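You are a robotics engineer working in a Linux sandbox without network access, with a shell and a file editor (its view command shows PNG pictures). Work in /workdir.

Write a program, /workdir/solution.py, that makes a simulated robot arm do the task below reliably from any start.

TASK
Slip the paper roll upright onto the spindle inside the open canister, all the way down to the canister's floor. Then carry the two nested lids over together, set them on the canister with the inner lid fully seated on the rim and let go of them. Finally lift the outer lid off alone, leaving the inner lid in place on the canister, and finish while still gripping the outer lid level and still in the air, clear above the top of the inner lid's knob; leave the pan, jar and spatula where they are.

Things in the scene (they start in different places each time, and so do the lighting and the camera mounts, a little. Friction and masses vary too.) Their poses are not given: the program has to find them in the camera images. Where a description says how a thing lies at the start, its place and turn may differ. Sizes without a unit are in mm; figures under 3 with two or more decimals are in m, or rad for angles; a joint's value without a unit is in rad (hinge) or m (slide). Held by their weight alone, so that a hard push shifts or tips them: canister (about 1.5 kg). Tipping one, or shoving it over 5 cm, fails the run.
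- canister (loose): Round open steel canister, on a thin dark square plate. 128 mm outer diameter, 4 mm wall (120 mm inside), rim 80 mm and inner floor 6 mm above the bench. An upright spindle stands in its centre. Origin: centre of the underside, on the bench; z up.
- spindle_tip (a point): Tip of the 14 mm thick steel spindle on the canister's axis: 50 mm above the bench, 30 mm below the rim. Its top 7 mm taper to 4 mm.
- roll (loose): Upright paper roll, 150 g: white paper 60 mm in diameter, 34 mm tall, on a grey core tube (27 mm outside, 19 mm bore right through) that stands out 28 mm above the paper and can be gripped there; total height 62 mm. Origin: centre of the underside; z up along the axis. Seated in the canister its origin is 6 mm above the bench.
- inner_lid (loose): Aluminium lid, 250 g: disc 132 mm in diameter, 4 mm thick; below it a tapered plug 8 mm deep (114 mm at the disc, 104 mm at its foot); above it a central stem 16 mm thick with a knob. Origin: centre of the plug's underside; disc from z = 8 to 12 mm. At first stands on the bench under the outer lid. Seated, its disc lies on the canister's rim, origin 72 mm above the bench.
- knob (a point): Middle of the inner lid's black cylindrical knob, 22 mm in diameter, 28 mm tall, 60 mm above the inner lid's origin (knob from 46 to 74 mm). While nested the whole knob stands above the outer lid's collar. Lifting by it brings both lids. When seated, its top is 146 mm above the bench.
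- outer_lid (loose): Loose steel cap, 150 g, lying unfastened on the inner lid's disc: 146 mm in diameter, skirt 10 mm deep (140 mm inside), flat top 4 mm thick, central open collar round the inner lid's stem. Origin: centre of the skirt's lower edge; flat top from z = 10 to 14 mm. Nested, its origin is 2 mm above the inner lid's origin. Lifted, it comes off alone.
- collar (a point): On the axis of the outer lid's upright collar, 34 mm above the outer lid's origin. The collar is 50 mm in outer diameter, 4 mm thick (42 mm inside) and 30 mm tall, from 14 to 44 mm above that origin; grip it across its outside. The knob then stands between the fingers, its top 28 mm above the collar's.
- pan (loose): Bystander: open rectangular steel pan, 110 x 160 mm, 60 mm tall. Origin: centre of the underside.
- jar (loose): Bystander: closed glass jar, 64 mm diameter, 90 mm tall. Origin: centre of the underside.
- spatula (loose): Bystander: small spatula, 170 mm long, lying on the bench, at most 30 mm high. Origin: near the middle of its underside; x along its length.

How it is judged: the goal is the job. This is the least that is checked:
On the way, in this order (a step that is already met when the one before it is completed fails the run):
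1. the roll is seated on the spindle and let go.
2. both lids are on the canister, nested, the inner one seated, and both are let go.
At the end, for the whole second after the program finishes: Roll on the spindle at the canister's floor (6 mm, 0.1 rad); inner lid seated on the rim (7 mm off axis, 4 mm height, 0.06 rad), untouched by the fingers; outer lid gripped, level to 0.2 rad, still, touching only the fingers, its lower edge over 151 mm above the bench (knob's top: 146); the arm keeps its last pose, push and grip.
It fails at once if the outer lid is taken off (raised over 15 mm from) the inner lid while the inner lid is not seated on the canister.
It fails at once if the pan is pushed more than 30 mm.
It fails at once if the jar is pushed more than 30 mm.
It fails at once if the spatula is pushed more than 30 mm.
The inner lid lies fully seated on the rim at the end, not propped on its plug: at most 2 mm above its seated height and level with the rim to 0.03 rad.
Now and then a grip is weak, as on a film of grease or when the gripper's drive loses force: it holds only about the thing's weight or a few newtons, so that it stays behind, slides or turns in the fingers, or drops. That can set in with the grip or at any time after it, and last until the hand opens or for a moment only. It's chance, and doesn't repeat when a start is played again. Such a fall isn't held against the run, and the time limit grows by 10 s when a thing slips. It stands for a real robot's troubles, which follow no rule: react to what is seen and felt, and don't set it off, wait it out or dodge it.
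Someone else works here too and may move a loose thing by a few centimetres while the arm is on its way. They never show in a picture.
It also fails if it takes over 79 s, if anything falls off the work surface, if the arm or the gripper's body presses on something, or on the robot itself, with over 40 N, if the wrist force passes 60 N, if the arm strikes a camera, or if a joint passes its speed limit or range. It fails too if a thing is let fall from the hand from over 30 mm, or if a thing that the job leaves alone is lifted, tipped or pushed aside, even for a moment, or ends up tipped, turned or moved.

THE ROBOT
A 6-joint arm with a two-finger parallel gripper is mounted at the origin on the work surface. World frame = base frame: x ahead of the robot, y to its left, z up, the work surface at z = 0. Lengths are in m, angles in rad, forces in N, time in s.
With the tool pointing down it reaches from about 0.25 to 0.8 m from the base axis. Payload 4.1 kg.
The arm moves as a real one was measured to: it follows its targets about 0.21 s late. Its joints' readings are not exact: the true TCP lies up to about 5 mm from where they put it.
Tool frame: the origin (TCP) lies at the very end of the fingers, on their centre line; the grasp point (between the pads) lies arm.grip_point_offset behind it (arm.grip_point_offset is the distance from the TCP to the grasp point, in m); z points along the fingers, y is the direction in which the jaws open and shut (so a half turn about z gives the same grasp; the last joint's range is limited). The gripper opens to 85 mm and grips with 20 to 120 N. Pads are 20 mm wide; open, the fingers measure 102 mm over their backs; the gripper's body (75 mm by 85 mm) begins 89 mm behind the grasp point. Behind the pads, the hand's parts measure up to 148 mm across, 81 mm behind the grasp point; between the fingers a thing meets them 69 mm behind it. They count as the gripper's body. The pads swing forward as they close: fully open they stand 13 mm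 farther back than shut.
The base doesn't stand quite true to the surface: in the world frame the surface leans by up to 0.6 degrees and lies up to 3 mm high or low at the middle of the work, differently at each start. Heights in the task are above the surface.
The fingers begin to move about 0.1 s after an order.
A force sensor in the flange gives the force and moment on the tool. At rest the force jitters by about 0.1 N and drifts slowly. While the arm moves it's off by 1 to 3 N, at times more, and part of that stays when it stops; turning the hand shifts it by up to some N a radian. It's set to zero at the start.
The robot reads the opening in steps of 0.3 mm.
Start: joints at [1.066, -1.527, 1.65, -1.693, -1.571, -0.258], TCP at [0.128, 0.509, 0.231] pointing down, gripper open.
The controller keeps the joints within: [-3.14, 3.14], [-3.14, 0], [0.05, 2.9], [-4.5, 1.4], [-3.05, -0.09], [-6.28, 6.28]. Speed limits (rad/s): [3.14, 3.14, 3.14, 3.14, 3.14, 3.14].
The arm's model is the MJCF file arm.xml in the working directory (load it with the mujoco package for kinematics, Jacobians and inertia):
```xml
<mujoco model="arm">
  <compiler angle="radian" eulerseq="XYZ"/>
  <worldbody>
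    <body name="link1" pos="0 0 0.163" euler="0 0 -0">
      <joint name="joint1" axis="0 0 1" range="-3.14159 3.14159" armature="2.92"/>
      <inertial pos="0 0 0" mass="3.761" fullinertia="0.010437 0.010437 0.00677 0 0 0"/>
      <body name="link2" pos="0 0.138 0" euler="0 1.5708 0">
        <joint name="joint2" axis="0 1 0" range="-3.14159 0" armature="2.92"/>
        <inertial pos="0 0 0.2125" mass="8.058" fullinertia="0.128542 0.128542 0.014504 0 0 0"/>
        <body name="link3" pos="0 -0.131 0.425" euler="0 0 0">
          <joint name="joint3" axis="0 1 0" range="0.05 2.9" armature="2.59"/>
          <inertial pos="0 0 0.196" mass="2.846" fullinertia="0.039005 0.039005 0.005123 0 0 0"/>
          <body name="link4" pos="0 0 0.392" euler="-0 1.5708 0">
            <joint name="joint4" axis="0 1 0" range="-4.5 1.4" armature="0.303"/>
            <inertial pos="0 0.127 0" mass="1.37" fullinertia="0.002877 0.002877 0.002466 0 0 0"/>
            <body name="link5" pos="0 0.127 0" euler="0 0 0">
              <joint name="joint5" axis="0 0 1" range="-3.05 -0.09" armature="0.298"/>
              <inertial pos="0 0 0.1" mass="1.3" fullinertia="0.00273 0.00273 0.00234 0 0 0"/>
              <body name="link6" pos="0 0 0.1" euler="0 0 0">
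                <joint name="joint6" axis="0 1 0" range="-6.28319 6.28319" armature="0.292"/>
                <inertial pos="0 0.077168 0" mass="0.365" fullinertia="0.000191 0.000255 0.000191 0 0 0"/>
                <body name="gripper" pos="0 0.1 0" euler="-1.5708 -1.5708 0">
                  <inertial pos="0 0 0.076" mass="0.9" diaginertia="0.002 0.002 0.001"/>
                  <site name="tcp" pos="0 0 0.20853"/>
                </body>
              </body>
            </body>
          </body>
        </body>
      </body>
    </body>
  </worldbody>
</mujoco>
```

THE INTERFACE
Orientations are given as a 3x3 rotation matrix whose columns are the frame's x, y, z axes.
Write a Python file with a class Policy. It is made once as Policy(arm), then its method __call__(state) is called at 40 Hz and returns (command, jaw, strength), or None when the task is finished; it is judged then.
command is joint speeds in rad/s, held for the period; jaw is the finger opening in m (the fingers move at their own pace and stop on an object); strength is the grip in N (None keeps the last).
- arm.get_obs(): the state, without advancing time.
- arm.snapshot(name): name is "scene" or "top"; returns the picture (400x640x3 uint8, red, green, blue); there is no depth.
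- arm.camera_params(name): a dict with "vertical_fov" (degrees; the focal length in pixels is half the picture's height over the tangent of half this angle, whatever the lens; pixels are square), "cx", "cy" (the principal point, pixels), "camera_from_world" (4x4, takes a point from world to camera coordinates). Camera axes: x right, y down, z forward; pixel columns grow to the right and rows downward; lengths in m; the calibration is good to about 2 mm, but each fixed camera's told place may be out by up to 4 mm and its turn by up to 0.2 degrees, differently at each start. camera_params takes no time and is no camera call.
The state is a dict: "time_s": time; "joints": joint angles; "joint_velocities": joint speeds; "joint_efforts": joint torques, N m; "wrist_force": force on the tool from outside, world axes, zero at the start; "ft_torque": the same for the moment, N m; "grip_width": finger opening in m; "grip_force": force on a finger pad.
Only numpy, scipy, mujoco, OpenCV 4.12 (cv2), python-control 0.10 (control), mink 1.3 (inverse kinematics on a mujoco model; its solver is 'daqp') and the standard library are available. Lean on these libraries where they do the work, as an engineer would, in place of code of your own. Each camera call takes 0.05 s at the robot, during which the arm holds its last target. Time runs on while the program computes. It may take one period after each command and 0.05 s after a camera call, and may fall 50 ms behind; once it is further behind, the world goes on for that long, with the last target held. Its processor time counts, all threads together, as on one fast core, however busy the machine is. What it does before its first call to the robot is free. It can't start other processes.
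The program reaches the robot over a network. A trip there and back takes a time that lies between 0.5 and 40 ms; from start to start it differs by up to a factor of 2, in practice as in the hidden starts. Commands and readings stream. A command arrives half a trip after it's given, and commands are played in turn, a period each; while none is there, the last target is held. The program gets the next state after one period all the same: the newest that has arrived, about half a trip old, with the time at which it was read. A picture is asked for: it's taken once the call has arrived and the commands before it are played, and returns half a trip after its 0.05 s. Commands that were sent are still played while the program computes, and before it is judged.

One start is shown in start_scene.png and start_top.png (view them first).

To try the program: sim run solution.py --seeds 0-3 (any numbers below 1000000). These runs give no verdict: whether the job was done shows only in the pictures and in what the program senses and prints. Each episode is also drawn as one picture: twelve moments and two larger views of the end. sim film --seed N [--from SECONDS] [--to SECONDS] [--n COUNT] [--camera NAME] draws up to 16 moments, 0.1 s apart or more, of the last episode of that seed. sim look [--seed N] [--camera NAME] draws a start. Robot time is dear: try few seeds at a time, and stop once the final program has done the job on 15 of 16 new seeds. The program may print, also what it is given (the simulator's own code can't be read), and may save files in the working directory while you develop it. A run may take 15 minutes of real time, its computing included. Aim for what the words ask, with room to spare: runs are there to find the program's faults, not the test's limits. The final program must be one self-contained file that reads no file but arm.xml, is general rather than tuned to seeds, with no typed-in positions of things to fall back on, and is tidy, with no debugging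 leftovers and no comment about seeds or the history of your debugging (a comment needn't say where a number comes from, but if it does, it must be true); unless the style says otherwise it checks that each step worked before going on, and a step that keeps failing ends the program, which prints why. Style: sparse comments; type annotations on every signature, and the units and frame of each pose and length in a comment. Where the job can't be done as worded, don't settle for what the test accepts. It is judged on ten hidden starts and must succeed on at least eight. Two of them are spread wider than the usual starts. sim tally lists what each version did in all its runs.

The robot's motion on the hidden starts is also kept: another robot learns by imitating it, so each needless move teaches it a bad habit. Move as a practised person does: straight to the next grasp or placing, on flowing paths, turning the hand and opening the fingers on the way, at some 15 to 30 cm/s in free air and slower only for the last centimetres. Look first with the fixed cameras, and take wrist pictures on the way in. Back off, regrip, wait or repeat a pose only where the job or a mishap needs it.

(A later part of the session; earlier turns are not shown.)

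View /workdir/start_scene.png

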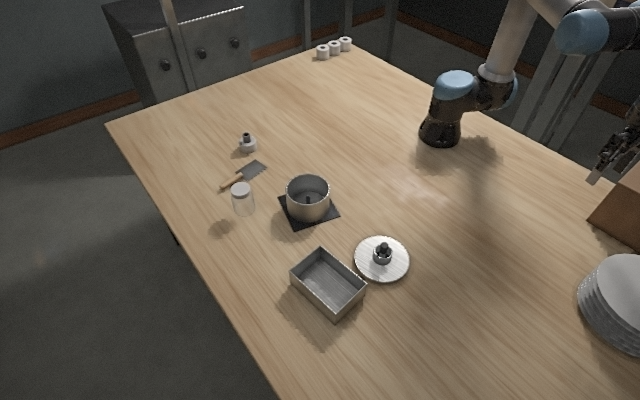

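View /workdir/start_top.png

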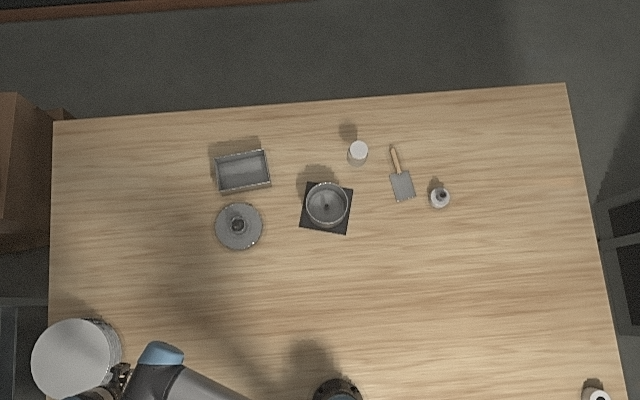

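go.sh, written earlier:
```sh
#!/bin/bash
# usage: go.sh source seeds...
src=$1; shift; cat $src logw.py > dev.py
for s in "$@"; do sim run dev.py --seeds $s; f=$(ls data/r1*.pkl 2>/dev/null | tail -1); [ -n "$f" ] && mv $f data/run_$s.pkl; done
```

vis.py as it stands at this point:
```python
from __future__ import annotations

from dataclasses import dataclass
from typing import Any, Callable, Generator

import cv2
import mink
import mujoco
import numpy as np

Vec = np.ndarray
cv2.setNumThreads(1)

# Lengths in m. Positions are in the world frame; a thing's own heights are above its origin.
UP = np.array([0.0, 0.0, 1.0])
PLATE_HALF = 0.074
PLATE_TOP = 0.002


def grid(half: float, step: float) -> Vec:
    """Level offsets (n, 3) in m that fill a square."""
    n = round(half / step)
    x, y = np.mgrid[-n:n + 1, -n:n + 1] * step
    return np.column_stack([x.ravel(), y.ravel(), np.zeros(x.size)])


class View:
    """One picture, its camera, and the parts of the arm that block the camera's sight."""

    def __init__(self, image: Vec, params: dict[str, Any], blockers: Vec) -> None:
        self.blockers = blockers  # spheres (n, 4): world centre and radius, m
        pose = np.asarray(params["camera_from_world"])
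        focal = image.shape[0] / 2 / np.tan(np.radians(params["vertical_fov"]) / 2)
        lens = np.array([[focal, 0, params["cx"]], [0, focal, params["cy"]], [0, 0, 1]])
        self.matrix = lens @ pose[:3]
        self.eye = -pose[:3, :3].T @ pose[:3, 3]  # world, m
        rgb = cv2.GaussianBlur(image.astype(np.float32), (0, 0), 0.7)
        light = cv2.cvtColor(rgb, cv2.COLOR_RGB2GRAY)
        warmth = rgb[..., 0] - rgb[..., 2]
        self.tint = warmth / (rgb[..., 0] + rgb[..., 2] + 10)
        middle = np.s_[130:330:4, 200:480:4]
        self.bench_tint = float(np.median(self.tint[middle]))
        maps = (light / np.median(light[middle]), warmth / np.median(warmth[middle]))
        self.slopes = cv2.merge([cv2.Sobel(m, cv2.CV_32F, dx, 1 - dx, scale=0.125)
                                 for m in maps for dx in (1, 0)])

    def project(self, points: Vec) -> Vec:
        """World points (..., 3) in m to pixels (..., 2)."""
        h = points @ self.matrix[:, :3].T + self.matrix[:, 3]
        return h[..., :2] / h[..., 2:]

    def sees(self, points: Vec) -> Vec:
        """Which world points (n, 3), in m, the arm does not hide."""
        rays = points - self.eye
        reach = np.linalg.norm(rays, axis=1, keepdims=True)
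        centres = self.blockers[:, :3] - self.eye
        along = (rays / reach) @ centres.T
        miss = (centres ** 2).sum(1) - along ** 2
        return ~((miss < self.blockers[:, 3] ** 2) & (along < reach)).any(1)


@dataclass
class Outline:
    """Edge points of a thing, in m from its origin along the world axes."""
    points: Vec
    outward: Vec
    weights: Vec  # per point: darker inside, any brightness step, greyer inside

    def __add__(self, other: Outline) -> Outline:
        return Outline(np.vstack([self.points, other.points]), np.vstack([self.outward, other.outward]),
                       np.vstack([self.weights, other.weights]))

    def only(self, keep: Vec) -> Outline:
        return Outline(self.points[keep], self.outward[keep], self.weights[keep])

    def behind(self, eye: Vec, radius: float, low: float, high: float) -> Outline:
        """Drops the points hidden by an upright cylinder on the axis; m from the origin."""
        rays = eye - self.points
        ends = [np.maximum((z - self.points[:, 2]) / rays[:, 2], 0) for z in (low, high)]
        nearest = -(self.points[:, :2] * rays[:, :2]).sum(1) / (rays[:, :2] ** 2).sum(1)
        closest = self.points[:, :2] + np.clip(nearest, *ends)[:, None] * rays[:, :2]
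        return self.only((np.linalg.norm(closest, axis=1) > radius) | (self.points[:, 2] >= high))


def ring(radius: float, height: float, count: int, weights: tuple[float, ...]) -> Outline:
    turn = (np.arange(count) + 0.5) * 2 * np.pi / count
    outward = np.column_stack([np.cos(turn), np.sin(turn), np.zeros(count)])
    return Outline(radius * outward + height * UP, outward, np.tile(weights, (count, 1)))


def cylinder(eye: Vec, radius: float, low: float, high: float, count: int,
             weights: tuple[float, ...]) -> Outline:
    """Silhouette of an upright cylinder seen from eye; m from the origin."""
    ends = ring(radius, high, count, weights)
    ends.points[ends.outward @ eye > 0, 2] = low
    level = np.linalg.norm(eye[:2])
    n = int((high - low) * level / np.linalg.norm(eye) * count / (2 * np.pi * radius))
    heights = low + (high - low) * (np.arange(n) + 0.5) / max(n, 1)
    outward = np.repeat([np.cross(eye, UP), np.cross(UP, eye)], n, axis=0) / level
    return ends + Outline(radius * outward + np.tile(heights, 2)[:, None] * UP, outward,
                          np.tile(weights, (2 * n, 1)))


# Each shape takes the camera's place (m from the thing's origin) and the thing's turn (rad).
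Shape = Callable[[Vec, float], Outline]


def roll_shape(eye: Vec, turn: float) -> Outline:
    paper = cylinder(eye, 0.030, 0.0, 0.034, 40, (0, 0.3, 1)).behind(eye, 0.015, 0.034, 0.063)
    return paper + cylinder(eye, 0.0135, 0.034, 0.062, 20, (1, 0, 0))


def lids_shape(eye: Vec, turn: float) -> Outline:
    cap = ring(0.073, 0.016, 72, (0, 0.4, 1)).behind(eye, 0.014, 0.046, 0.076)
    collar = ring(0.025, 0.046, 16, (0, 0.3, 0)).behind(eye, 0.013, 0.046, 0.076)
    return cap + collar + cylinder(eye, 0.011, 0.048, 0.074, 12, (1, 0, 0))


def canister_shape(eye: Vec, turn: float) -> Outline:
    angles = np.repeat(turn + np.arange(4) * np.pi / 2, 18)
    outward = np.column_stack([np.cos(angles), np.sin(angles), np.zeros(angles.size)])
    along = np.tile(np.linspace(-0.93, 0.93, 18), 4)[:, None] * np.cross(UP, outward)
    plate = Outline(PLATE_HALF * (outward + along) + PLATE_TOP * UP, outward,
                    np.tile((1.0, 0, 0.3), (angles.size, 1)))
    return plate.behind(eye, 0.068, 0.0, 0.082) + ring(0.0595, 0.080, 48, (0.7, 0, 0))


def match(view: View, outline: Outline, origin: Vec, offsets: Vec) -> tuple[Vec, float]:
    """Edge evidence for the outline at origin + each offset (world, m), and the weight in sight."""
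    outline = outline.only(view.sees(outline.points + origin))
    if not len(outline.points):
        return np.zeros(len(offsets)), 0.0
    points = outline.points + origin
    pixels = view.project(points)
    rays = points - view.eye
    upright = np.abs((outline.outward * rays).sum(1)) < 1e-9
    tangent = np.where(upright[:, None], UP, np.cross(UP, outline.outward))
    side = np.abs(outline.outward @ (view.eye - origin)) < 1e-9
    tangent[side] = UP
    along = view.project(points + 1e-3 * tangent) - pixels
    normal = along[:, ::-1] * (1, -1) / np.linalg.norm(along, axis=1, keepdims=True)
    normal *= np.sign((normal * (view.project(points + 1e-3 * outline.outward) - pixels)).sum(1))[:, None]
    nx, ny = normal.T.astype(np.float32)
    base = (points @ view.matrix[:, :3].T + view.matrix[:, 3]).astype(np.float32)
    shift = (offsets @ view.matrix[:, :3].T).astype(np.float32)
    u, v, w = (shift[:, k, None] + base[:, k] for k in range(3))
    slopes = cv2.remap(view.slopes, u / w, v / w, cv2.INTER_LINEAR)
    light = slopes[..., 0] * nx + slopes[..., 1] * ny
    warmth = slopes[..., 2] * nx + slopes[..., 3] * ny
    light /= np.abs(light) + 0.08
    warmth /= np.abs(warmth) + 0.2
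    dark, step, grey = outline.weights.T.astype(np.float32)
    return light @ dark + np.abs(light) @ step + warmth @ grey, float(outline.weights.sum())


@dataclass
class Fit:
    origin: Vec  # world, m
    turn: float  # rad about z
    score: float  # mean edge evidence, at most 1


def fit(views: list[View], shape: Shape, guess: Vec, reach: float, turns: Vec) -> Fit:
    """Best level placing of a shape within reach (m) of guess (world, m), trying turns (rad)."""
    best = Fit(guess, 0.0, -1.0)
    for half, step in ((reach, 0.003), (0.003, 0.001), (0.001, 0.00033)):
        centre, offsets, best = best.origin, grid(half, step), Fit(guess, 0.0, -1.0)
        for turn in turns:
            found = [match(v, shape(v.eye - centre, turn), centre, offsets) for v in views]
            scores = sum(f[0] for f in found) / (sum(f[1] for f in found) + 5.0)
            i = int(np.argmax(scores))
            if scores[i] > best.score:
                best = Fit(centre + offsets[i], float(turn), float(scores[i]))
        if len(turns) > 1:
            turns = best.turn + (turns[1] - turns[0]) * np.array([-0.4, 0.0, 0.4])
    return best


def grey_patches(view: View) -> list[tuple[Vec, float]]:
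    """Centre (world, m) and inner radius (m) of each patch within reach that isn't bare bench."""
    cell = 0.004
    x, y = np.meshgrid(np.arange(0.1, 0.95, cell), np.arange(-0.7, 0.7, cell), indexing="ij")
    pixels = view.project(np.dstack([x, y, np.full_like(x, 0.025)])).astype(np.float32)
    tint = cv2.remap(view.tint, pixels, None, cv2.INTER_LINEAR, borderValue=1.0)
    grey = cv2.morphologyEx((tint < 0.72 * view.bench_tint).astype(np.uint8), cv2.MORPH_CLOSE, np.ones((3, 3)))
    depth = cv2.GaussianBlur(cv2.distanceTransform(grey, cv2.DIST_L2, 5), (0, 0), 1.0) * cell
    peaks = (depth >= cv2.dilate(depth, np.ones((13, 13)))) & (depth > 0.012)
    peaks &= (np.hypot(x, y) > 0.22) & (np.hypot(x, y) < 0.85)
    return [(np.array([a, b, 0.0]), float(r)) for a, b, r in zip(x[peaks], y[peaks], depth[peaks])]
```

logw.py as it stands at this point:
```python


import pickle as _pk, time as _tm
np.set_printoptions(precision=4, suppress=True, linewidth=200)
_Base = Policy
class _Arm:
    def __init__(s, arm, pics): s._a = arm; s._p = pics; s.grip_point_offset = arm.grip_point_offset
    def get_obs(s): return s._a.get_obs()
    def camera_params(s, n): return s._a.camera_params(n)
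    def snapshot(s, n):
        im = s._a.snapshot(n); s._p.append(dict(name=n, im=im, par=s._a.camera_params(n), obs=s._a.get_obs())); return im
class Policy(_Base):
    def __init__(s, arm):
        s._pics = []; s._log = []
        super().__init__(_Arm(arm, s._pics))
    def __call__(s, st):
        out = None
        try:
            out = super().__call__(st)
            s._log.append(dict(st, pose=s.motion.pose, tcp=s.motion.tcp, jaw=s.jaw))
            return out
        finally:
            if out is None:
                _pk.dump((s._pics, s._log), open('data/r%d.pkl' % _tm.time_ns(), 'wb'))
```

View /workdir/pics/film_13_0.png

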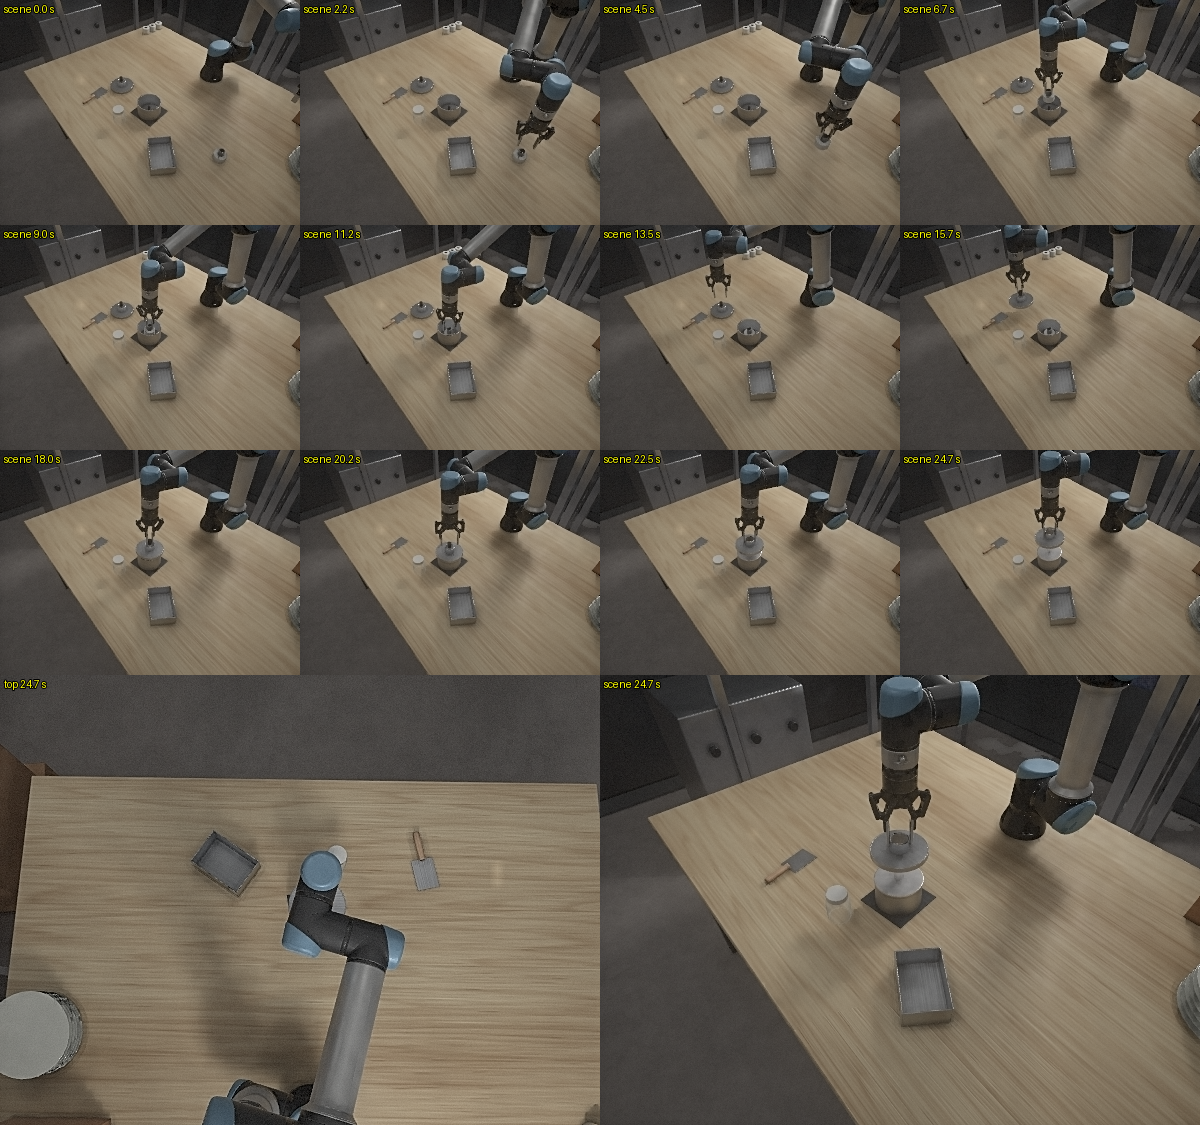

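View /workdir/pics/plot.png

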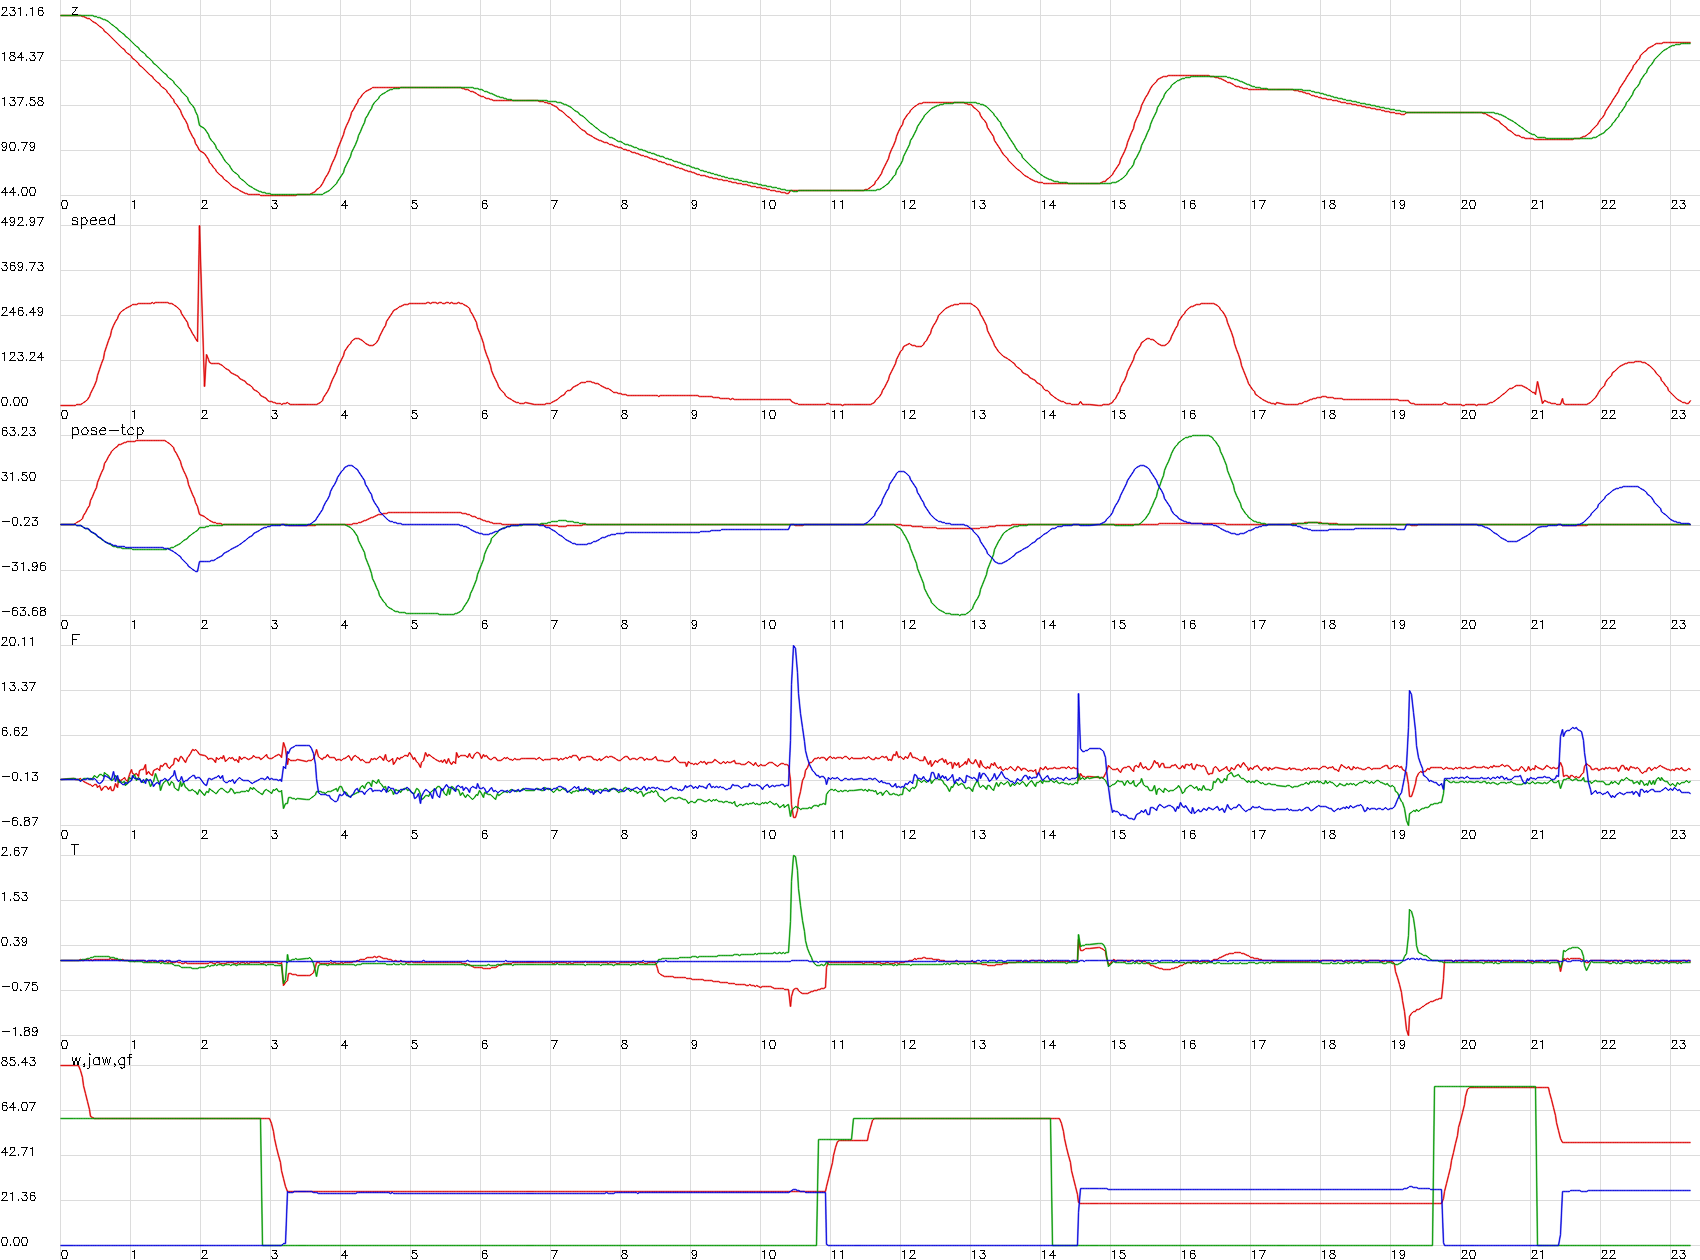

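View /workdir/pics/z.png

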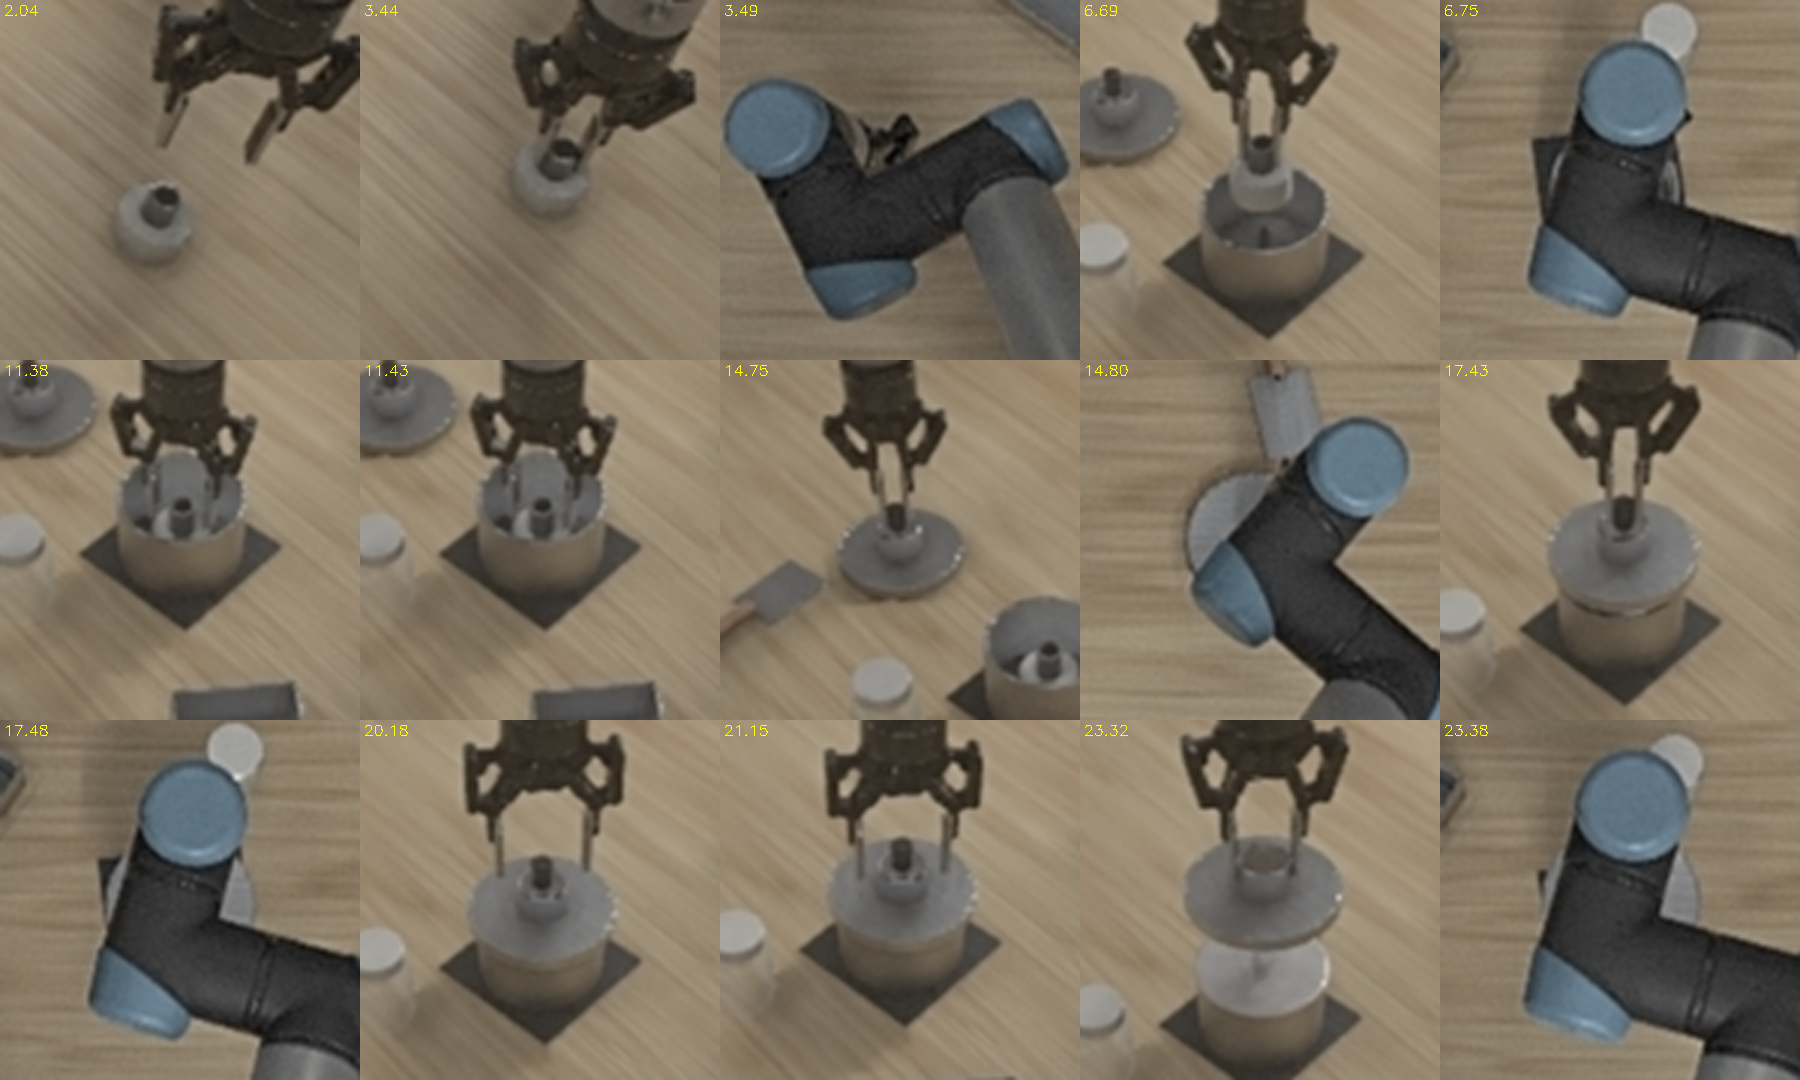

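```bash
cd /workdir; cat > t2.py <<'E'
import pickle,time,vis
from vis import *
np.set_printoptions(precision=2,suppress=True,linewidth=200)
NB=np.zeros((0,4));S=[]
for i in range(12):
    d=pickle.load(open(f'data/a{i}.pkl','rb'))
    V=[View(d[n][0],d[n+'_p'],NB) for n in ('top','scene')]
    f=max([fit(V[:1],canister_shape,p,0.015,np.arange(12)*np.pi/24) for p,r in grey_patches(V[0]) if r>.045],key=lambda f:f.score)
    S.append((V,f))
pl=lambda e,t:(lambda o:o.only(o.points[:,2]<.05))(canister_shape(e,t))
for top in (0.001,0.003):
  for h in (.073,.074,.075,.076):
    vis.PLATE_HALF=h;vis.PLATE_TOP=top;R=[]
    for V,f in S:
        a=fit(V[1:],pl,f.origin,.015,f.turn+np.array([-.03,0,.03]));b=fit(V[1:],lambda e,t:ring(.060,.08,48,(.7,0,0)),a.origin,.009,[0])
        R.append([a.score,fit(V[:1],pl,f.origin,.006,[f.turn]).score,*((a.origin-b.origin)[:2]*1e3)])
    print(top,h,np.mean(R,0).round(3),np.std(R,0))
t=time.time();View(d['top'][0],d['top_p'],NB);print(time.time()-t)
t=time.time();fit(V[1:],canister_shape,f.origin,.06,np.arange(12)*np.pi/24);print(time.time()-t)
t=time.time();fit(V[1:],lids_shape,f.origin,.06,[0]);print(time.time()-t)
E
python t2.py
```

```text
0.001 0.073 [0.57 0.6  2.69 1.78] [0.05 0.03 0.88 1.55]
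0.001 0.074 [0.58 0.62 2.19 1.08] [0.04 0.03 0.89 1.54]
0.001 0.075 [0.59 0.63 1.47 0.42] [0.04 0.03 0.8  1.46]
0.001 0.076 [ 0.58  0.62  0.97 -0.22] [0.04 0.02 0.75 1.42]
0.003 0.073 [0.57 0.6  3.64 3.  ] [0.05 0.03 0.97 1.56]
0.003 0.074 [0.58 0.62 3.03 2.28] [0.04 0.03 0.89 1.57]
0.003 0.075 [0.59 0.63 2.36 1.69] [0.04 0.03 0.92 1.46]
0.003 0.076 [0.58 0.62 1.94 1.  ] [0.04 0.02 0.8  1.45]
0.00821232795715332
0.029672622680664062
0.0034227371215820312
```

```bash
cd /workdir; python - <<'E'
s=open('vis.py').read()
s=s.replace("PLATE_HALF = 0.074\nPLATE_TOP = 0.002","PLATE_HALF, PLATE_TOP = 0.075, 0.001")
s=s.replace("def canister_shape(eye: Vec, turn: float)","def plate_shape(eye: Vec, turn: float)")
s=s.replace("""    return plate.behind(eye, 0.068, 0.0, 0.082) + ring(0.0595, 0.080, 48, (0.7, 0, 0))
""","""    return plate.behind(eye, 0.068, 0.0, 0.082)


def canister_shape(eye: Vec, turn: float) -> Outline:
    return plate_shape(eye, turn) + ring(0.060, 0.080, 48, (0.7, 0, 0))
""")
s=s.replace("""    rays = points - view.eye
    upright = np.abs((outline.outward * rays).sum(1)) < 1e-9
    tangent = np.where(upright[:, None], UP, np.cross(UP, outline.outward))
    side = np.abs(outline.outward @ (view.eye - origin)) < 1e-9
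    tangent[side] = UP
""","""    flank = np.abs(outline.outward @ (view.eye - origin)) < 1e-9
    tangent = np.where(flank[:, None], UP, np.cross(UP, outline.outward))
""")
open('vis.py','w').write(s)
E
cat > ctl.py <<'E'


DT = 0.025  # s
FAST, RISE, NEAR, THREAD, TOUCH = 0.28, 0.22, 0.08, 0.03, 0.015  # m/s
CARRY = 0.112  # m, underside of the load above the bench
RIM, SPINDLE_TIP = 0.080, 0.050  # m above the bench
LEVER = 0.25  # m, flange to the load's contacts
ATTEMPTS = 4
LEVEL = np.array([1.0, 1.0, 0.0])
Steps = Generator[None, None, Any]


class Mishap(Exception):
    """A step did not work."""


class Motion:
    """Follows a queue of straight legs, rounding their corners with a moving average.

    A pose is the TCP's world position (m), the hand's yaw (rad) and its lean from straight down
    (x and y of a world rotation vector, rad).
    """

    def __init__(self, joints: Vec) -> None:
        model = mujoco.MjModel.from_xml_path("arm.xml")
        self.target = mink.Configuration(model, joints)
        self.measured = mink.Configuration(model, joints)
        self.task = mink.FrameTask("tcp", "site", position_cost=1.0, orientation_cost=0.5)
        self.limits = [mink.ConfigurationLimit(model),
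                       mink.VelocityLimit(model, {f"joint{i}": 2.2 for i in range(1, 7)})]
        self.lead = np.r_[self.tcp, np.arctan2(self.axes[1, 0], self.axes[0, 0]), 0.0, 0.0]
        self.window = np.sqrt(np.hanning(24)[1:-1])
        self.window /= self.window.sum()
        self.trail = np.tile(self.lead, (len(self.window), 1))
        self.legs: list[tuple[Vec, float]] = []

    @property
    def pose(self) -> Vec:
        return self.window @ self.trail

    @property
    def tcp(self) -> Vec:
        """Measured TCP, world, m."""
        return self.measured.data.site_xpos[0].copy()

    @property
    def axes(self) -> Vec:
        """Measured tool axes in the world frame."""
        return self.measured.data.site_xmat[0].reshape(3, 3)

    def within(self, distance: float) -> bool:
        """Whether the measured TCP is within distance (m) of the end of the path."""
        return not self.legs and np.linalg.norm(self.tcp - self.lead[:3]) < distance

    def go(self, point: Vec, speed: float, attitude: Vec | None = None) -> None:
        """Queues a leg to point (world, m) at speed (m/s), turning to attitude (yaw and lean, rad)."""
        last = self.legs[-1][0] if self.legs else self.lead
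        self.legs.append((np.r_[point, last[3:] if attitude is None else attitude], speed))

    def halt(self, point: Vec | None = None) -> None:
        """Drops the path and stays at the commanded pose, or at point (world, m)."""
        self.lead = self.pose
        if point is not None:
            self.lead[:3] = point
        self.trail[:] = self.lead
        self.legs.clear()

    def shift(self, delta: Vec, at_once: bool = False) -> None:
        """Moves the rest of the path by delta (world, m)."""
        self.lead[:3] += delta
        for goal, _ in self.legs:
            goal[:3] += delta
        if at_once:
            self.trail[:, :3] += delta

    def step(self) -> Vec:
        """Advances one period; returns joint speeds in rad/s."""
        time = DT
        while self.legs and time > 0:
            goal, speed = self.legs[0]
            gap = goal - self.lead
            needed = max(np.linalg.norm(gap[:3]) / speed, abs(gap[3]) / 1.5, np.linalg.norm(gap[4:]) / 0.7, 1e-9)
            if needed <= time:
                self.legs.pop(0)
            self.lead = self.lead + gap * min(1.0, time / needed)
            time -= needed
        self.trail = np.vstack([self.trail[1:], self.lead])
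        pose = self.pose
        rotation = (mink.SO3.exp(np.r_[pose[4:], 0.0]) @ mink.SO3.from_z_radians(pose[3])
                    @ mink.SO3.from_x_radians(np.pi))
        self.task.set_target(mink.SE3.from_rotation_and_translation(rotation, pose[:3]))
        speeds = mink.solve_ik(self.target, [self.task], DT, "daqp", damping=1e-8, limits=self.limits)
        self.target.integrate_inplace(speeds, DT)
        return speeds

    def spheres(self, opening: float) -> Vec:
        """Spheres (n, 4: world centre and radius, m) covering the arm with its jaws at opening (m)."""
        joints, (_, across, along) = self.measured.data.xpos, self.axes.T
        elbow_side = joints[3] + 0.131 * self.measured.data.xmat[2].reshape(3, 3)[:, 1]
        rods = [(joints[2], elbow_side, 0.065), (elbow_side, joints[3], 0.065), (joints[3], joints[4], 0.055),
                (joints[4], joints[5], 0.055), (joints[5], joints[6], 0.055),
                (joints[6], self.tcp - 0.13 * along, 0.048)]
        for side in (across, -across):
            pad = self.tcp + (opening / 2 + 0.004) * side
            rods += [(pad - 0.008 * along, pad - 0.055 * along, 0.009),
                     (pad - 0.065 * along + 0.01 * side, self.tcp - 0.11 * along + 0.045 * side, 0.022)]
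        return np.vstack([np.column_stack([np.linspace(a, b, 8), np.full(8, r)]) for a, b, r in rods])


@dataclass
class Thing:
    name: str
    shape: Shape
    grip_height: float = 0.0  # m, TCP above the origin
    grip_width: float = 0.0  # m
    height: float = 0.0  # m
    seat: float = 0.0  # m, origin above the bench when seated in or on the canister
    origin: Vec | None = None  # world, m
    bias: Vec | None = None  # world, m: where the scene camera puts it, less origin
    turn: float = 0.0  # rad about z


class Policy:
    def __init__(self, arm: Any) -> None:
        self.arm = arm
        self.state = arm.get_obs()
        self.motion = Motion(self.state["joints"])
        self.jaw, self.strength = 0.085, 25.0
        self.eye = np.linalg.inv(arm.camera_params("scene")["camera_from_world"])[:3, 3]  # world, m
        self.roll = Thing("roll", roll_shape, 0.044, 0.027, 0.062, 0.006)
        self.lids = Thing("lids", lids_shape, 0.056, 0.022, 0.074, 0.072)
        self.canister = Thing("canister", plate_shape)
        self.held_width: float | None = None  # m
        self.wrenches = deque([np.r_[self.state["wrist_force"], self.state["ft_torque"]]], maxlen=10)
        self.steps = self.job()

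    def __call__(self, state: dict[str, Any]) -> tuple[Vec, float, float] | None:
        self.sense(state)
        self.wrenches.append(np.r_[state["wrist_force"], state["ft_torque"]])
        try:
            next(self.steps)
        except StopIteration:
            return None
        except Mishap as why:
            print(f"Giving up: {why}")
            return None
        return self.motion.step(), self.jaw, self.strength

    def sense(self, state: dict[str, Any]) -> None:
        self.state = state
        self.motion.measured.update(state["joints"])

    def tick(self) -> Steps:
        yield
        if self.held_width is not None and self.state["grip_width"] < self.held_width - 0.006:
            raise Mishap("the load slipped out of the fingers")

    def until(self, done: Callable[[], bool], limit: float = 8.0) -> Steps:
        deadline = self.state["time_s"] + limit
        while not done():
            if self.state["time_s"] > deadline:
                raise Mishap("the arm or the fingers did not arrive")
            yield from self.tick()

    def wait(self, seconds: float) -> Steps:
        for _ in range(round(seconds / DT)):
            yield from self.tick()

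    def look(self, camera: str = "scene") -> View:
        image = self.arm.snapshot(camera)
        self.sense(self.arm.get_obs())
        return View(image, self.arm.camera_params(camera), self.motion.spheres(self.state["grip_width"]))

    def survey(self, things: list[Thing]) -> None:
        """Finds things standing anywhere on the bench, with both cameras."""
        top, scene = self.look("top"), self.look()
        patches = grey_patches(top)
        for thing in things:
            square = thing is self.canister
            turns = np.arange(12) * np.pi / 24 if square else np.zeros(1)
            fits = [fit([top, scene], canister_shape if square else thing.shape, centre, 0.021, turns)
                    for centre, radius in patches if (radius < 0.05) == (thing is self.roll)]
            best = max(fits, key=lambda f: f.score, default=None)
            if best is None or best.score < 0.27:
                raise Mishap(f"cannot find the {thing.name}")
            turns = best.turn + np.array([-0.03, 0.0, 0.03]) if square else turns
            above, aslant = (fit([v], thing.shape, best.origin, 0.012, turns) for v in (top, scene))
            thing.origin = 0.6 * above.origin + 0.4 * aslant.origin
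            thing.bias, thing.turn = aslant.origin - thing.origin, aslant.turn
            dbg('survey', thing.name, thing.origin, thing.bias, best.score)

    def track(self, thing: Thing, view: View) -> Vec:
        """Updates a standing thing from a scene picture; returns how far it has moved (world, m)."""
        guess = thing.origin + thing.bias
        found = fit([view], thing.shape, guess, 0.006, np.array([thing.turn]))
        turns = thing.turn + np.arange(-6, 6) * np.pi / 24 if thing is self.canister else np.zeros(1)
        if found.score < 0.4:
            found = max(found, fit([view], thing.shape, guess, 0.075, turns), key=lambda f: f.score)
        dbg('track', thing.name, found.origin - guess, found.score)
        if found.score < 0.24:
            raise Mishap(f"lost sight of the {thing.name}")
        thing.origin, thing.turn = found.origin - thing.bias, found.turn
        return found.origin - guess

    def sight_line(self, point: Vec) -> Vec:
        """Level unit vector from point (world, m) to the scene camera."""
        line = (self.eye - point) * LEVEL
        return line / np.linalg.norm(line)

    def cross_to(self, point: Vec, height: float, attitude: Vec | None = None) -> None:
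        """Queues a path to above point (world, m), with the TCP at least height (m) up on the way."""
        here = self.motion.lead[:3]
        if np.linalg.norm((point - here)[:2]) > 0.012 or attitude is not None:
            if here[2] < height:
                self.motion.go(np.r_[here[:2], height], RISE)
            self.motion.go(np.r_[point[:2], height], FAST, attitude)

    def lower(self, done: Callable[[], bool]) -> Steps:
        """Follows the path down until done, stopping if the hand meets something."""
        rest = np.mean(self.wrenches, axis=0)[2]
        yield from self.until(lambda: done() or self.wrenches[-1][2] - rest > 8.0)
        if not done():
            self.motion.halt(self.motion.tcp + 0.002 * UP)
            raise Mishap("the hand met something on its way down")

    def close_on(self, width: float) -> Steps:
        """Grips a part of the given width (m)."""
        self.jaw = 0.0
        yield from self.wait(0.2)
        widths = deque([1.0], maxlen=3)
        for _ in range(60):
            widths.append(self.state["grip_width"])
            if np.ptp(widths) < 0.0005:
                break
            yield
        dbg('closed', widths[-1], self.state['grip_force'])
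        if not -0.006 < widths[-1] - width < 0.003:
            raise Mishap(f"the fingers closed to {widths[-1] * 1e3:.0f} mm, not {width * 1e3:.0f} mm")
        self.held_width = widths[-1]

    def release(self, opening: float) -> Steps:
        """Opens the fingers to opening (m); returns once they are clear of the load."""
        clear = min(self.state["grip_width"] + 0.010, opening - 0.002)
        self.held_width, self.jaw = None, opening
        yield from self.until(lambda: self.state["grip_width"] > clear, 2.0)

    def pick(self, thing: Thing) -> Steps:
        """Grips a thing; returns its origin less the TCP (world, m)."""
        motion = self.motion
        # The jaws stand square to the scene camera, so that it sees the thing between them.
        line = self.sight_line((thing.origin + self.canister.origin) / 2)
        attitude = np.array([np.arctan2(line[1], line[0]), 0.0, 0.0])
        self.jaw = 0.06
        self.cross_to(thing.origin, thing.height + 0.065, attitude)
        for _ in range(ATTEMPTS):
            motion.go(thing.origin + (thing.height + 0.03) * UP, 0.16)
            motion.go(thing.origin + thing.grip_height * UP, NEAR)
            yield from self.until(lambda: motion.pose[2] < thing.height + 0.035
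                                  and np.linalg.norm((motion.pose[:3] - thing.origin)[:2]) < 0.01)
            moved = self.track(thing, self.look())
            if np.linalg.norm(moved) < 0.006:
                break
            motion.halt()
        else:
            raise Mishap(f"the {thing.name} would not stay put")
        motion.shift(moved)
        yield from self.lower(lambda: motion.within(0.004))
        yield from self.close_on(thing.grip_width)
        self.track(thing, self.look())
        return thing.origin - motion.tcp

    def carry(self, thing: Thing, hang: Vec, legs: list[tuple[float, float]]) -> Steps:
        """Brings the held thing (origin at TCP + hang, world, m) onto the canister's axis and
        starts it down legs, given as the origin's height (m) and a speed (m/s)."""
        motion, canister = self.motion, self.canister
        self.cross_to(canister.origin - hang, CARRY - hang[2])
        for _ in range(ATTEMPTS):
            goal = canister.origin - hang
            for height, speed in legs:
                motion.go(goal + height * UP, speed)
            yield from self.until(lambda: motion.pose[2] + hang[2] < RIM + 0.018
                                  and np.linalg.norm((motion.tcp - goal)[:2]) < 0.012)
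            view = self.look()
            moved = self.track(canister, view)
            if np.linalg.norm(moved) < 0.006:
                break
            motion.halt()
            motion.go(canister.origin - hang + (RIM + 0.022) * UP, 0.15)
        else:
            raise Mishap("the canister would not stay put")
        expected = motion.tcp + hang + canister.bias
        seen = fit([view], thing.shape, expected, 0.015, np.zeros(1))
        line = self.sight_line(goal)
        error = seen.origin - expected
        depth = error @ line
        dbg('hover', thing.name, 'lat', np.cross(line, error)[2], 'depth', depth, seen.score, 'z', expected[2], 'gap', (motion.tcp - goal)[:2])
        REC(thing.name, expected, canister.origin + canister.bias)
        # Along the line of sight an offset looks the same as a change of height, so it counts less.
        error -= (depth - np.clip(0.4 * depth, -0.002, 0.002)) * line
        motion.shift(moved - error)

    def set_down(self, press: float) -> Steps:
        """Follows the path down, yielding to sideways forces, until the load bears press (N)."""
        motion = self.motion
        rest = np.mean(self.wrenches, axis=0)
        sideways = np.zeros(3)
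        while not motion.within(0.001):
            wrench = self.wrenches[-1] - rest
            if wrench[2] > press:
                motion.halt(motion.tcp)
                return sideways
            sideways = np.array([-wrench[4], wrench[3], 0.0]) / LEVER
            size = np.linalg.norm(sideways)
            if size > 0.8:
                motion.shift(sideways / size * min(0.004 * (size - 0.8), 0.012) * DT, at_once=True)
            yield from self.tick()
        return np.zeros(3)

    def seat_roll(self) -> Steps:
        motion, roll = self.motion, self.roll
        hang = yield from self.pick(roll)
        legs = [(SPINDLE_TIP + 0.016, NEAR), (roll.seat + 0.012, THREAD), (roll.seat - 0.014, TOUCH)]
        yield from self.carry(roll, hang, legs)
        yield from self.lower(lambda: motion.tcp[2] + hang[2] < SPINDLE_TIP + 0.026)
        side = yield from self.set_down(5.0)
        dbg('roll touch', motion.tcp + hang - self.canister.origin, side)
        if motion.tcp[2] + hang[2] > roll.seat + 0.024:
            raise Mishap("the roll missed the spindle")
        yield from self.release(0.05)

    def seat_lids(self) -> Steps:
        motion, lids = self.motion, self.lids
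        hang = yield from self.pick(lids)
        yield from self.carry(lids, hang, [(RIM + 0.012, NEAR), (lids.seat - 0.014, TOUCH)])
        for _ in range(ATTEMPTS):
            side = yield from self.set_down(7.0)
            dbg('lid touch', motion.tcp + hang - self.canister.origin, side)
            break
        yield from self.release(0.075)

    def lift_outer_lid(self) -> Steps:
        motion = self.motion
        motion.go(np.r_[motion.lead[:2], 0.097], NEAR)
        yield from self.lower(lambda: motion.within(0.006))
        view = self.look()
        self.track(self.canister, view)
        seat = self.canister.origin + self.canister.bias + self.lids.seat * UP
        seen = fit([view], lids_shape, seat, 0.03, np.zeros(1))
        dbg('seated', seen.origin - seat, seen.score)
        yield from self.close_on(0.05)
        motion.go(motion.lead[:3] + 0.105 * UP, 0.15)
        yield from self.until(lambda: motion.within(0.001))
        self.look()

    def job(self) -> Steps:
        self.survey([self.canister, self.roll, self.lids])
        try:
            yield from self.seat_roll()
            yield from self.seat_lids()
            yield from self.lift_outer_lid()
        except Mishap as why:
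            print(why, self.state['time_s'])
            self.held_width = None
            self.motion.halt()
            yield from self.wait(1.0)
            self.look(); self.look('top')
E
sed -i 's/^from dataclasses/from collections import deque\nfrom dataclasses/' vis.py
cat >> logw.py <<'E'
_P = []
def dbg(*a): print('%.2f' % _P[0].state['time_s'], *[round(float(x), 4) if isinstance(x, (float, np.floating)) else x for x in a])
def REC(*a): _P[0]._pics[-1]['rec'] = a
E
sed -i 's/s._pics = \[\]; s._log = \[\]/s._pics = []; s._log = []; _P[:] = [s]/' logw.py
cat vis.py ctl.py > v2.py; ./go.sh v2.py 1 2 3 4 5 6
```

```text
seed 1: ran (20.22 s, 0.36 s of it while the program computed)
  peaks (forces smoothed over 0.04 s; joint_speed as a share of its limit): {'wrist_N': 19.28, 'joint_speed': 0.26}
  printed:
    0.10 survey canister [0.5587 0.0481 0.    ] [ 0.004  -0.0014  0.    ] 0.534
    0.10 survey roll [0.4987 0.3457 0.    ] [ 0.0056 -0.001   0.    ] 0.3991
    0.10 survey lids [ 0.482  -0.2021  0.    ] [ 0.004  -0.0012  0.    ] 0.4144
    2.48 track roll [-0.0003 -0.0003  0.    ] 0.4233
    3.73 closed 0.0244 25.7033
    3.78 track roll [-0.004   0.0047  0.    ] 0.3933
    5.98 track canister [0. 0. 0.] 0.6235
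    5.98 hover roll lat 0.0014 depth 0.0023 0.2535 z 0.1001 gap [-0.0014  0.0073]
    8.91 roll touch [ 0.0003 -0.0016  0.0056] [-0.8145  0.1392  0.    ]
    10.96 track lids [0. 0. 0.] 0.4401
    12.26 closed 0.0197 26.5402
    12.31 track lids [-0.0027  0.001   0.    ] 0.4334
    14.34 track canister [0.0003 0.     0.    ] 0.6206
    14.34 hover lids lat -0.0008 depth -0.0131 0.4076 z 0.101 gap [-0.0023 -0.007 ]
    15.94 lid touch [0.0032 0.0028 0.0711] [3.5523 2.4254 0.    ]
    17.04 track canister [-0.0007 -0.0007  0.    ] 0.6133
    17.04 seated [ 0.    -0.004  0.   ] 0.4083
    17.39 closed 0.0468 25.845
seed 1 drawn, picture: /workdir/pics/film_14_1.png
1 run
seed 2: ran (15.37 s, 0.13 s of it while the program computed)
  peaks (forces smoothed over 0.04 s; joint_speed as a share of its limit): {'wrist_N': 19.85, 'joint_speed': 0.23}; upsets: ['roll was moved 19 mm at 1.8 s']
  printed:
    0.10 survey canister [0.5485 0.0636 0.    ] [-0.0028  0.0004  0.    ] 0.5399
    0.10 survey roll [0.4752 0.2775 0.    ] [-0.0032  0.0012  0.    ] 0.4377
    0.10 survey lids [ 0.5696 -0.2365  0.    ] [-0.0006  0.0052  0.    ] 0.4148
    2.31 track roll [ 0.0173 -0.0087  0.    ] 0.446
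    2.68 track roll [0. 0. 0.] 0.4482
    4.01 closed 0.0254 25.0439
    4.06 track roll [-0.0023  0.002   0.    ] 0.3988
    5.93 track canister [0. 0. 0.] 0.619
    5.93 hover roll lat 0.0034 depth -0.0011 0.235 z 0.0995 gap [-0.0017  0.0067]
    8.91 roll touch [ 0.002  -0.0015  0.0047] [0.0101 0.0737 0.    ]
    11.11 track lids [-0.0003  0.001   0.    ] 0.4454
    12.41 closed 0.0193 26.6892
    12.47 track lids [-0.002  0.001  0.   ] 0.4435
    the load slipped out of the fingers 12.9667
seed 2 drawn, picture: /workdir/pics/film_15_2.png
1 run
seed 3: ran (9.82 s, 0.14 s of it while the program computed)
  peaks (forces smoothed over 0.04 s; joint_speed as a share of its limit): {'wrist_N': 6.25, 'joint_speed': 0.18}; upsets: ['roll was moved 25 mm at 1.7 s']
  printed:
    0.10 survey canister [0.5471 0.0101 0.    ] [0.0022 0.0026 0.    ] 0.4976
    0.10 survey roll [0.5225 0.2006 0.    ] [0.0022 0.0034 0.    ] 0.4574
    0.10 survey lids [ 0.4742 -0.3597  0.    ] [0.0038 0.007  0.    ] 0.4047
    2.59 track roll [-0.0123  0.0217  0.    ] 0.4513
    3.04 track roll [0. 0. 0.] 0.4431
    4.32 closed 0.0241 25.2578
    4.37 track roll [-0.0007  0.0013  0.    ] 0.4032
    6.25 track canister [ 0.0003 -0.0003  0.    ] 0.6113
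    6.25 hover roll lat 0.0047 depth 0.0001 0.2497 z 0.0993 gap [-0.001   0.0067]
    7.42 roll touch [ 0.0035 -0.0026  0.0457] [-4.1286  3.6074  0.    ]
    the roll missed the spindle 7.425
seed 3 drawn, picture: /workdir/pics/film_16_3.png
1 run
seed 4: ran (20.94 s, 0.13 s of it while the program computed)
  peaks (forces smoothed over 0.04 s; joint_speed as a share of its limit): {'wrist_N': 13.64, 'joint_speed': 0.19}
  printed:
    0.10 survey canister [ 0.6559 -0.0743  0.    ] [-0.0016 -0.003   0.    ] 0.477
    0.10 survey roll [0.6061 0.2867 0.    ] [-0.0018 -0.0004  0.    ] 0.4625
    0.10 survey lids [ 0.4657 -0.3677  0.    ] [-0.003 -0.003  0.   ] 0.4208
    2.68 track roll [0.0003 0.     0.    ] 0.4351
    3.93 closed 0.0254 25.2254
    3.98 track roll [-0.005  0.004  0.   ] 0.3745
    6.41 track canister [ 0.0003 -0.0003  0.    ] 0.5768
    6.41 hover roll lat 0.0009 depth -0.0005 0.2196 z 0.0995 gap [-0.0009  0.0068]
    9.28 roll touch [-0.0009  0.001   0.0063] [-0.0208  0.0657  0.    ]
    11.67 track lids [ 0.0003 -0.0007  0.    ] 0.4337
    12.99 closed 0.0197 27.1994
    13.04 track lids [-0.0027 -0.0037  0.    ] 0.4045
    15.42 track canister [0. 0. 0.] 0.5739
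    15.42 hover lids lat 0.0048 depth -0.0016 0.3616 z 0.1006 gap [-0.0037 -0.0057]
    16.62 lid touch [ 0.0046 -0.002   0.0766] [-0.8122 -1.2428  0.    ]
    17.77 track canister [0. 0. 0.] 0.568
    17.77 seated [0.0007 0.001  0.    ] 0.4087
    18.12 closed 0.0475 27.6809
seed 4 drawn, picture: /workdir/pics/film_17_4.png
1 run
seed 5: ran (23.31 s, 0.15 s of it while the program computed)
  peaks (forces smoothed over 0.04 s; joint_speed as a share of its limit): {'wrist_N': 13.78, 'joint_speed': 0.33}
  printed:
    0.10 survey canister [ 0.6527 -0.0283  0.    ] [ 0.002  -0.0014  0.    ] 0.5232
    0.10 survey roll [ 0.3743 -0.2218  0.    ] [ 0.0034 -0.0012  0.    ] 0.4488
    0.10 survey lids [0.3321 0.3769 0.    ] [-0.0028 -0.0036  0.    ] 0.436
    3.58 track roll [0.0003 0.0003 0.    ] 0.4034
    4.83 closed 0.0244 25.4634
    4.88 track roll [-0.0003 -0.0003  0.    ] 0.3478
    7.20 track canister [ 0.0003 -0.0003  0.    ] 0.5979
    7.20 hover roll lat 0.0039 depth -0.0063 0.2254 z 0.099 gap [-0.0053 -0.0039]
    10.00 roll touch [ 0.0034 -0.0002  0.0071] [ 0.0678 -0.0297  0.    ]
    13.00 track lids [0. 0. 0.] 0.479
    14.30 closed 0.0197 26.8975
    14.35 track lids [-0.001   0.0027  0.    ] 0.4584
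    17.30 track canister [0. 0. 0.] 0.5944
    17.30 hover lids lat 0.0024 depth -0.0057 0.4328 z 0.1012 gap [-0.0048  0.0061]
    19.07 lid touch [0.002  0.0004 0.068 ] [-6.1395 -0.6571  0.    ]
    20.13 track canister [0.001 0.    0.   ] 0.5893
    20.13 seated [0.0017 0.0007 0.    ] 0.4445
    20.48 closed 0.0485 26.745
seed 5 drawn, picture: /workdir/pics/film_18_5.png
1 run
seed 6: ran (20.48 s, 0.12 s of it while the program computed)
  peaks (forces smoothed over 0.04 s; joint_speed as a share of its limit): {'wrist_N': 18.25, 'joint_speed': 0.24}
  printed:
    0.10 survey canister [ 0.6498 -0.0536  0.    ] [ 0.0002 -0.0014  0.    ] 0.544
    0.10 survey roll [ 0.5292 -0.1617  0.    ] [ 0.0008 -0.002   0.    ] 0.3978
    0.10 survey lids [0.5767 0.1445 0.    ] [-0.0014 -0.0022  0.    ] 0.4359
    3.58 track roll [0.     0.0003 0.    ] 0.3797
    4.83 closed 0.0247 25.8962
    4.88 track roll [ 0.     -0.0007  0.    ] 0.3045
    6.55 track canister [0. 0. 0.] 0.5572
    6.55 hover roll lat 0.0026 depth -0.0088 0.1773 z 0.1002 gap [-0.0055 -0.0052]
    9.53 roll touch [0.0027 0.0003 0.005 ] [-1.32   -0.8996  0.    ]
    11.43 track lids [0.     0.0003 0.    ] 0.5028
    12.72 closed 0.0197 26.9549
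    12.78 track lids [-0.0007  0.0007  0.    ] 0.4728
    14.62 track canister [0. 0. 0.] 0.5501
    14.62 hover lids lat 0.0025 depth -0.001 0.4423 z 0.1013 gap [-0.0028  0.0074]
    16.20 lid touch [ 0.002  -0.001   0.0709] [-5.1122 -1.139   0.    ]
    17.31 track canister [0. 0. 0.] 0.5532
    17.31 seated [ 0.0023 -0.0013  0.    ] 0.4575
    17.66 closed 0.0485 26.6238
seed 6 drawn, picture: /workdir/pics/film_19_6.png
1 run
```

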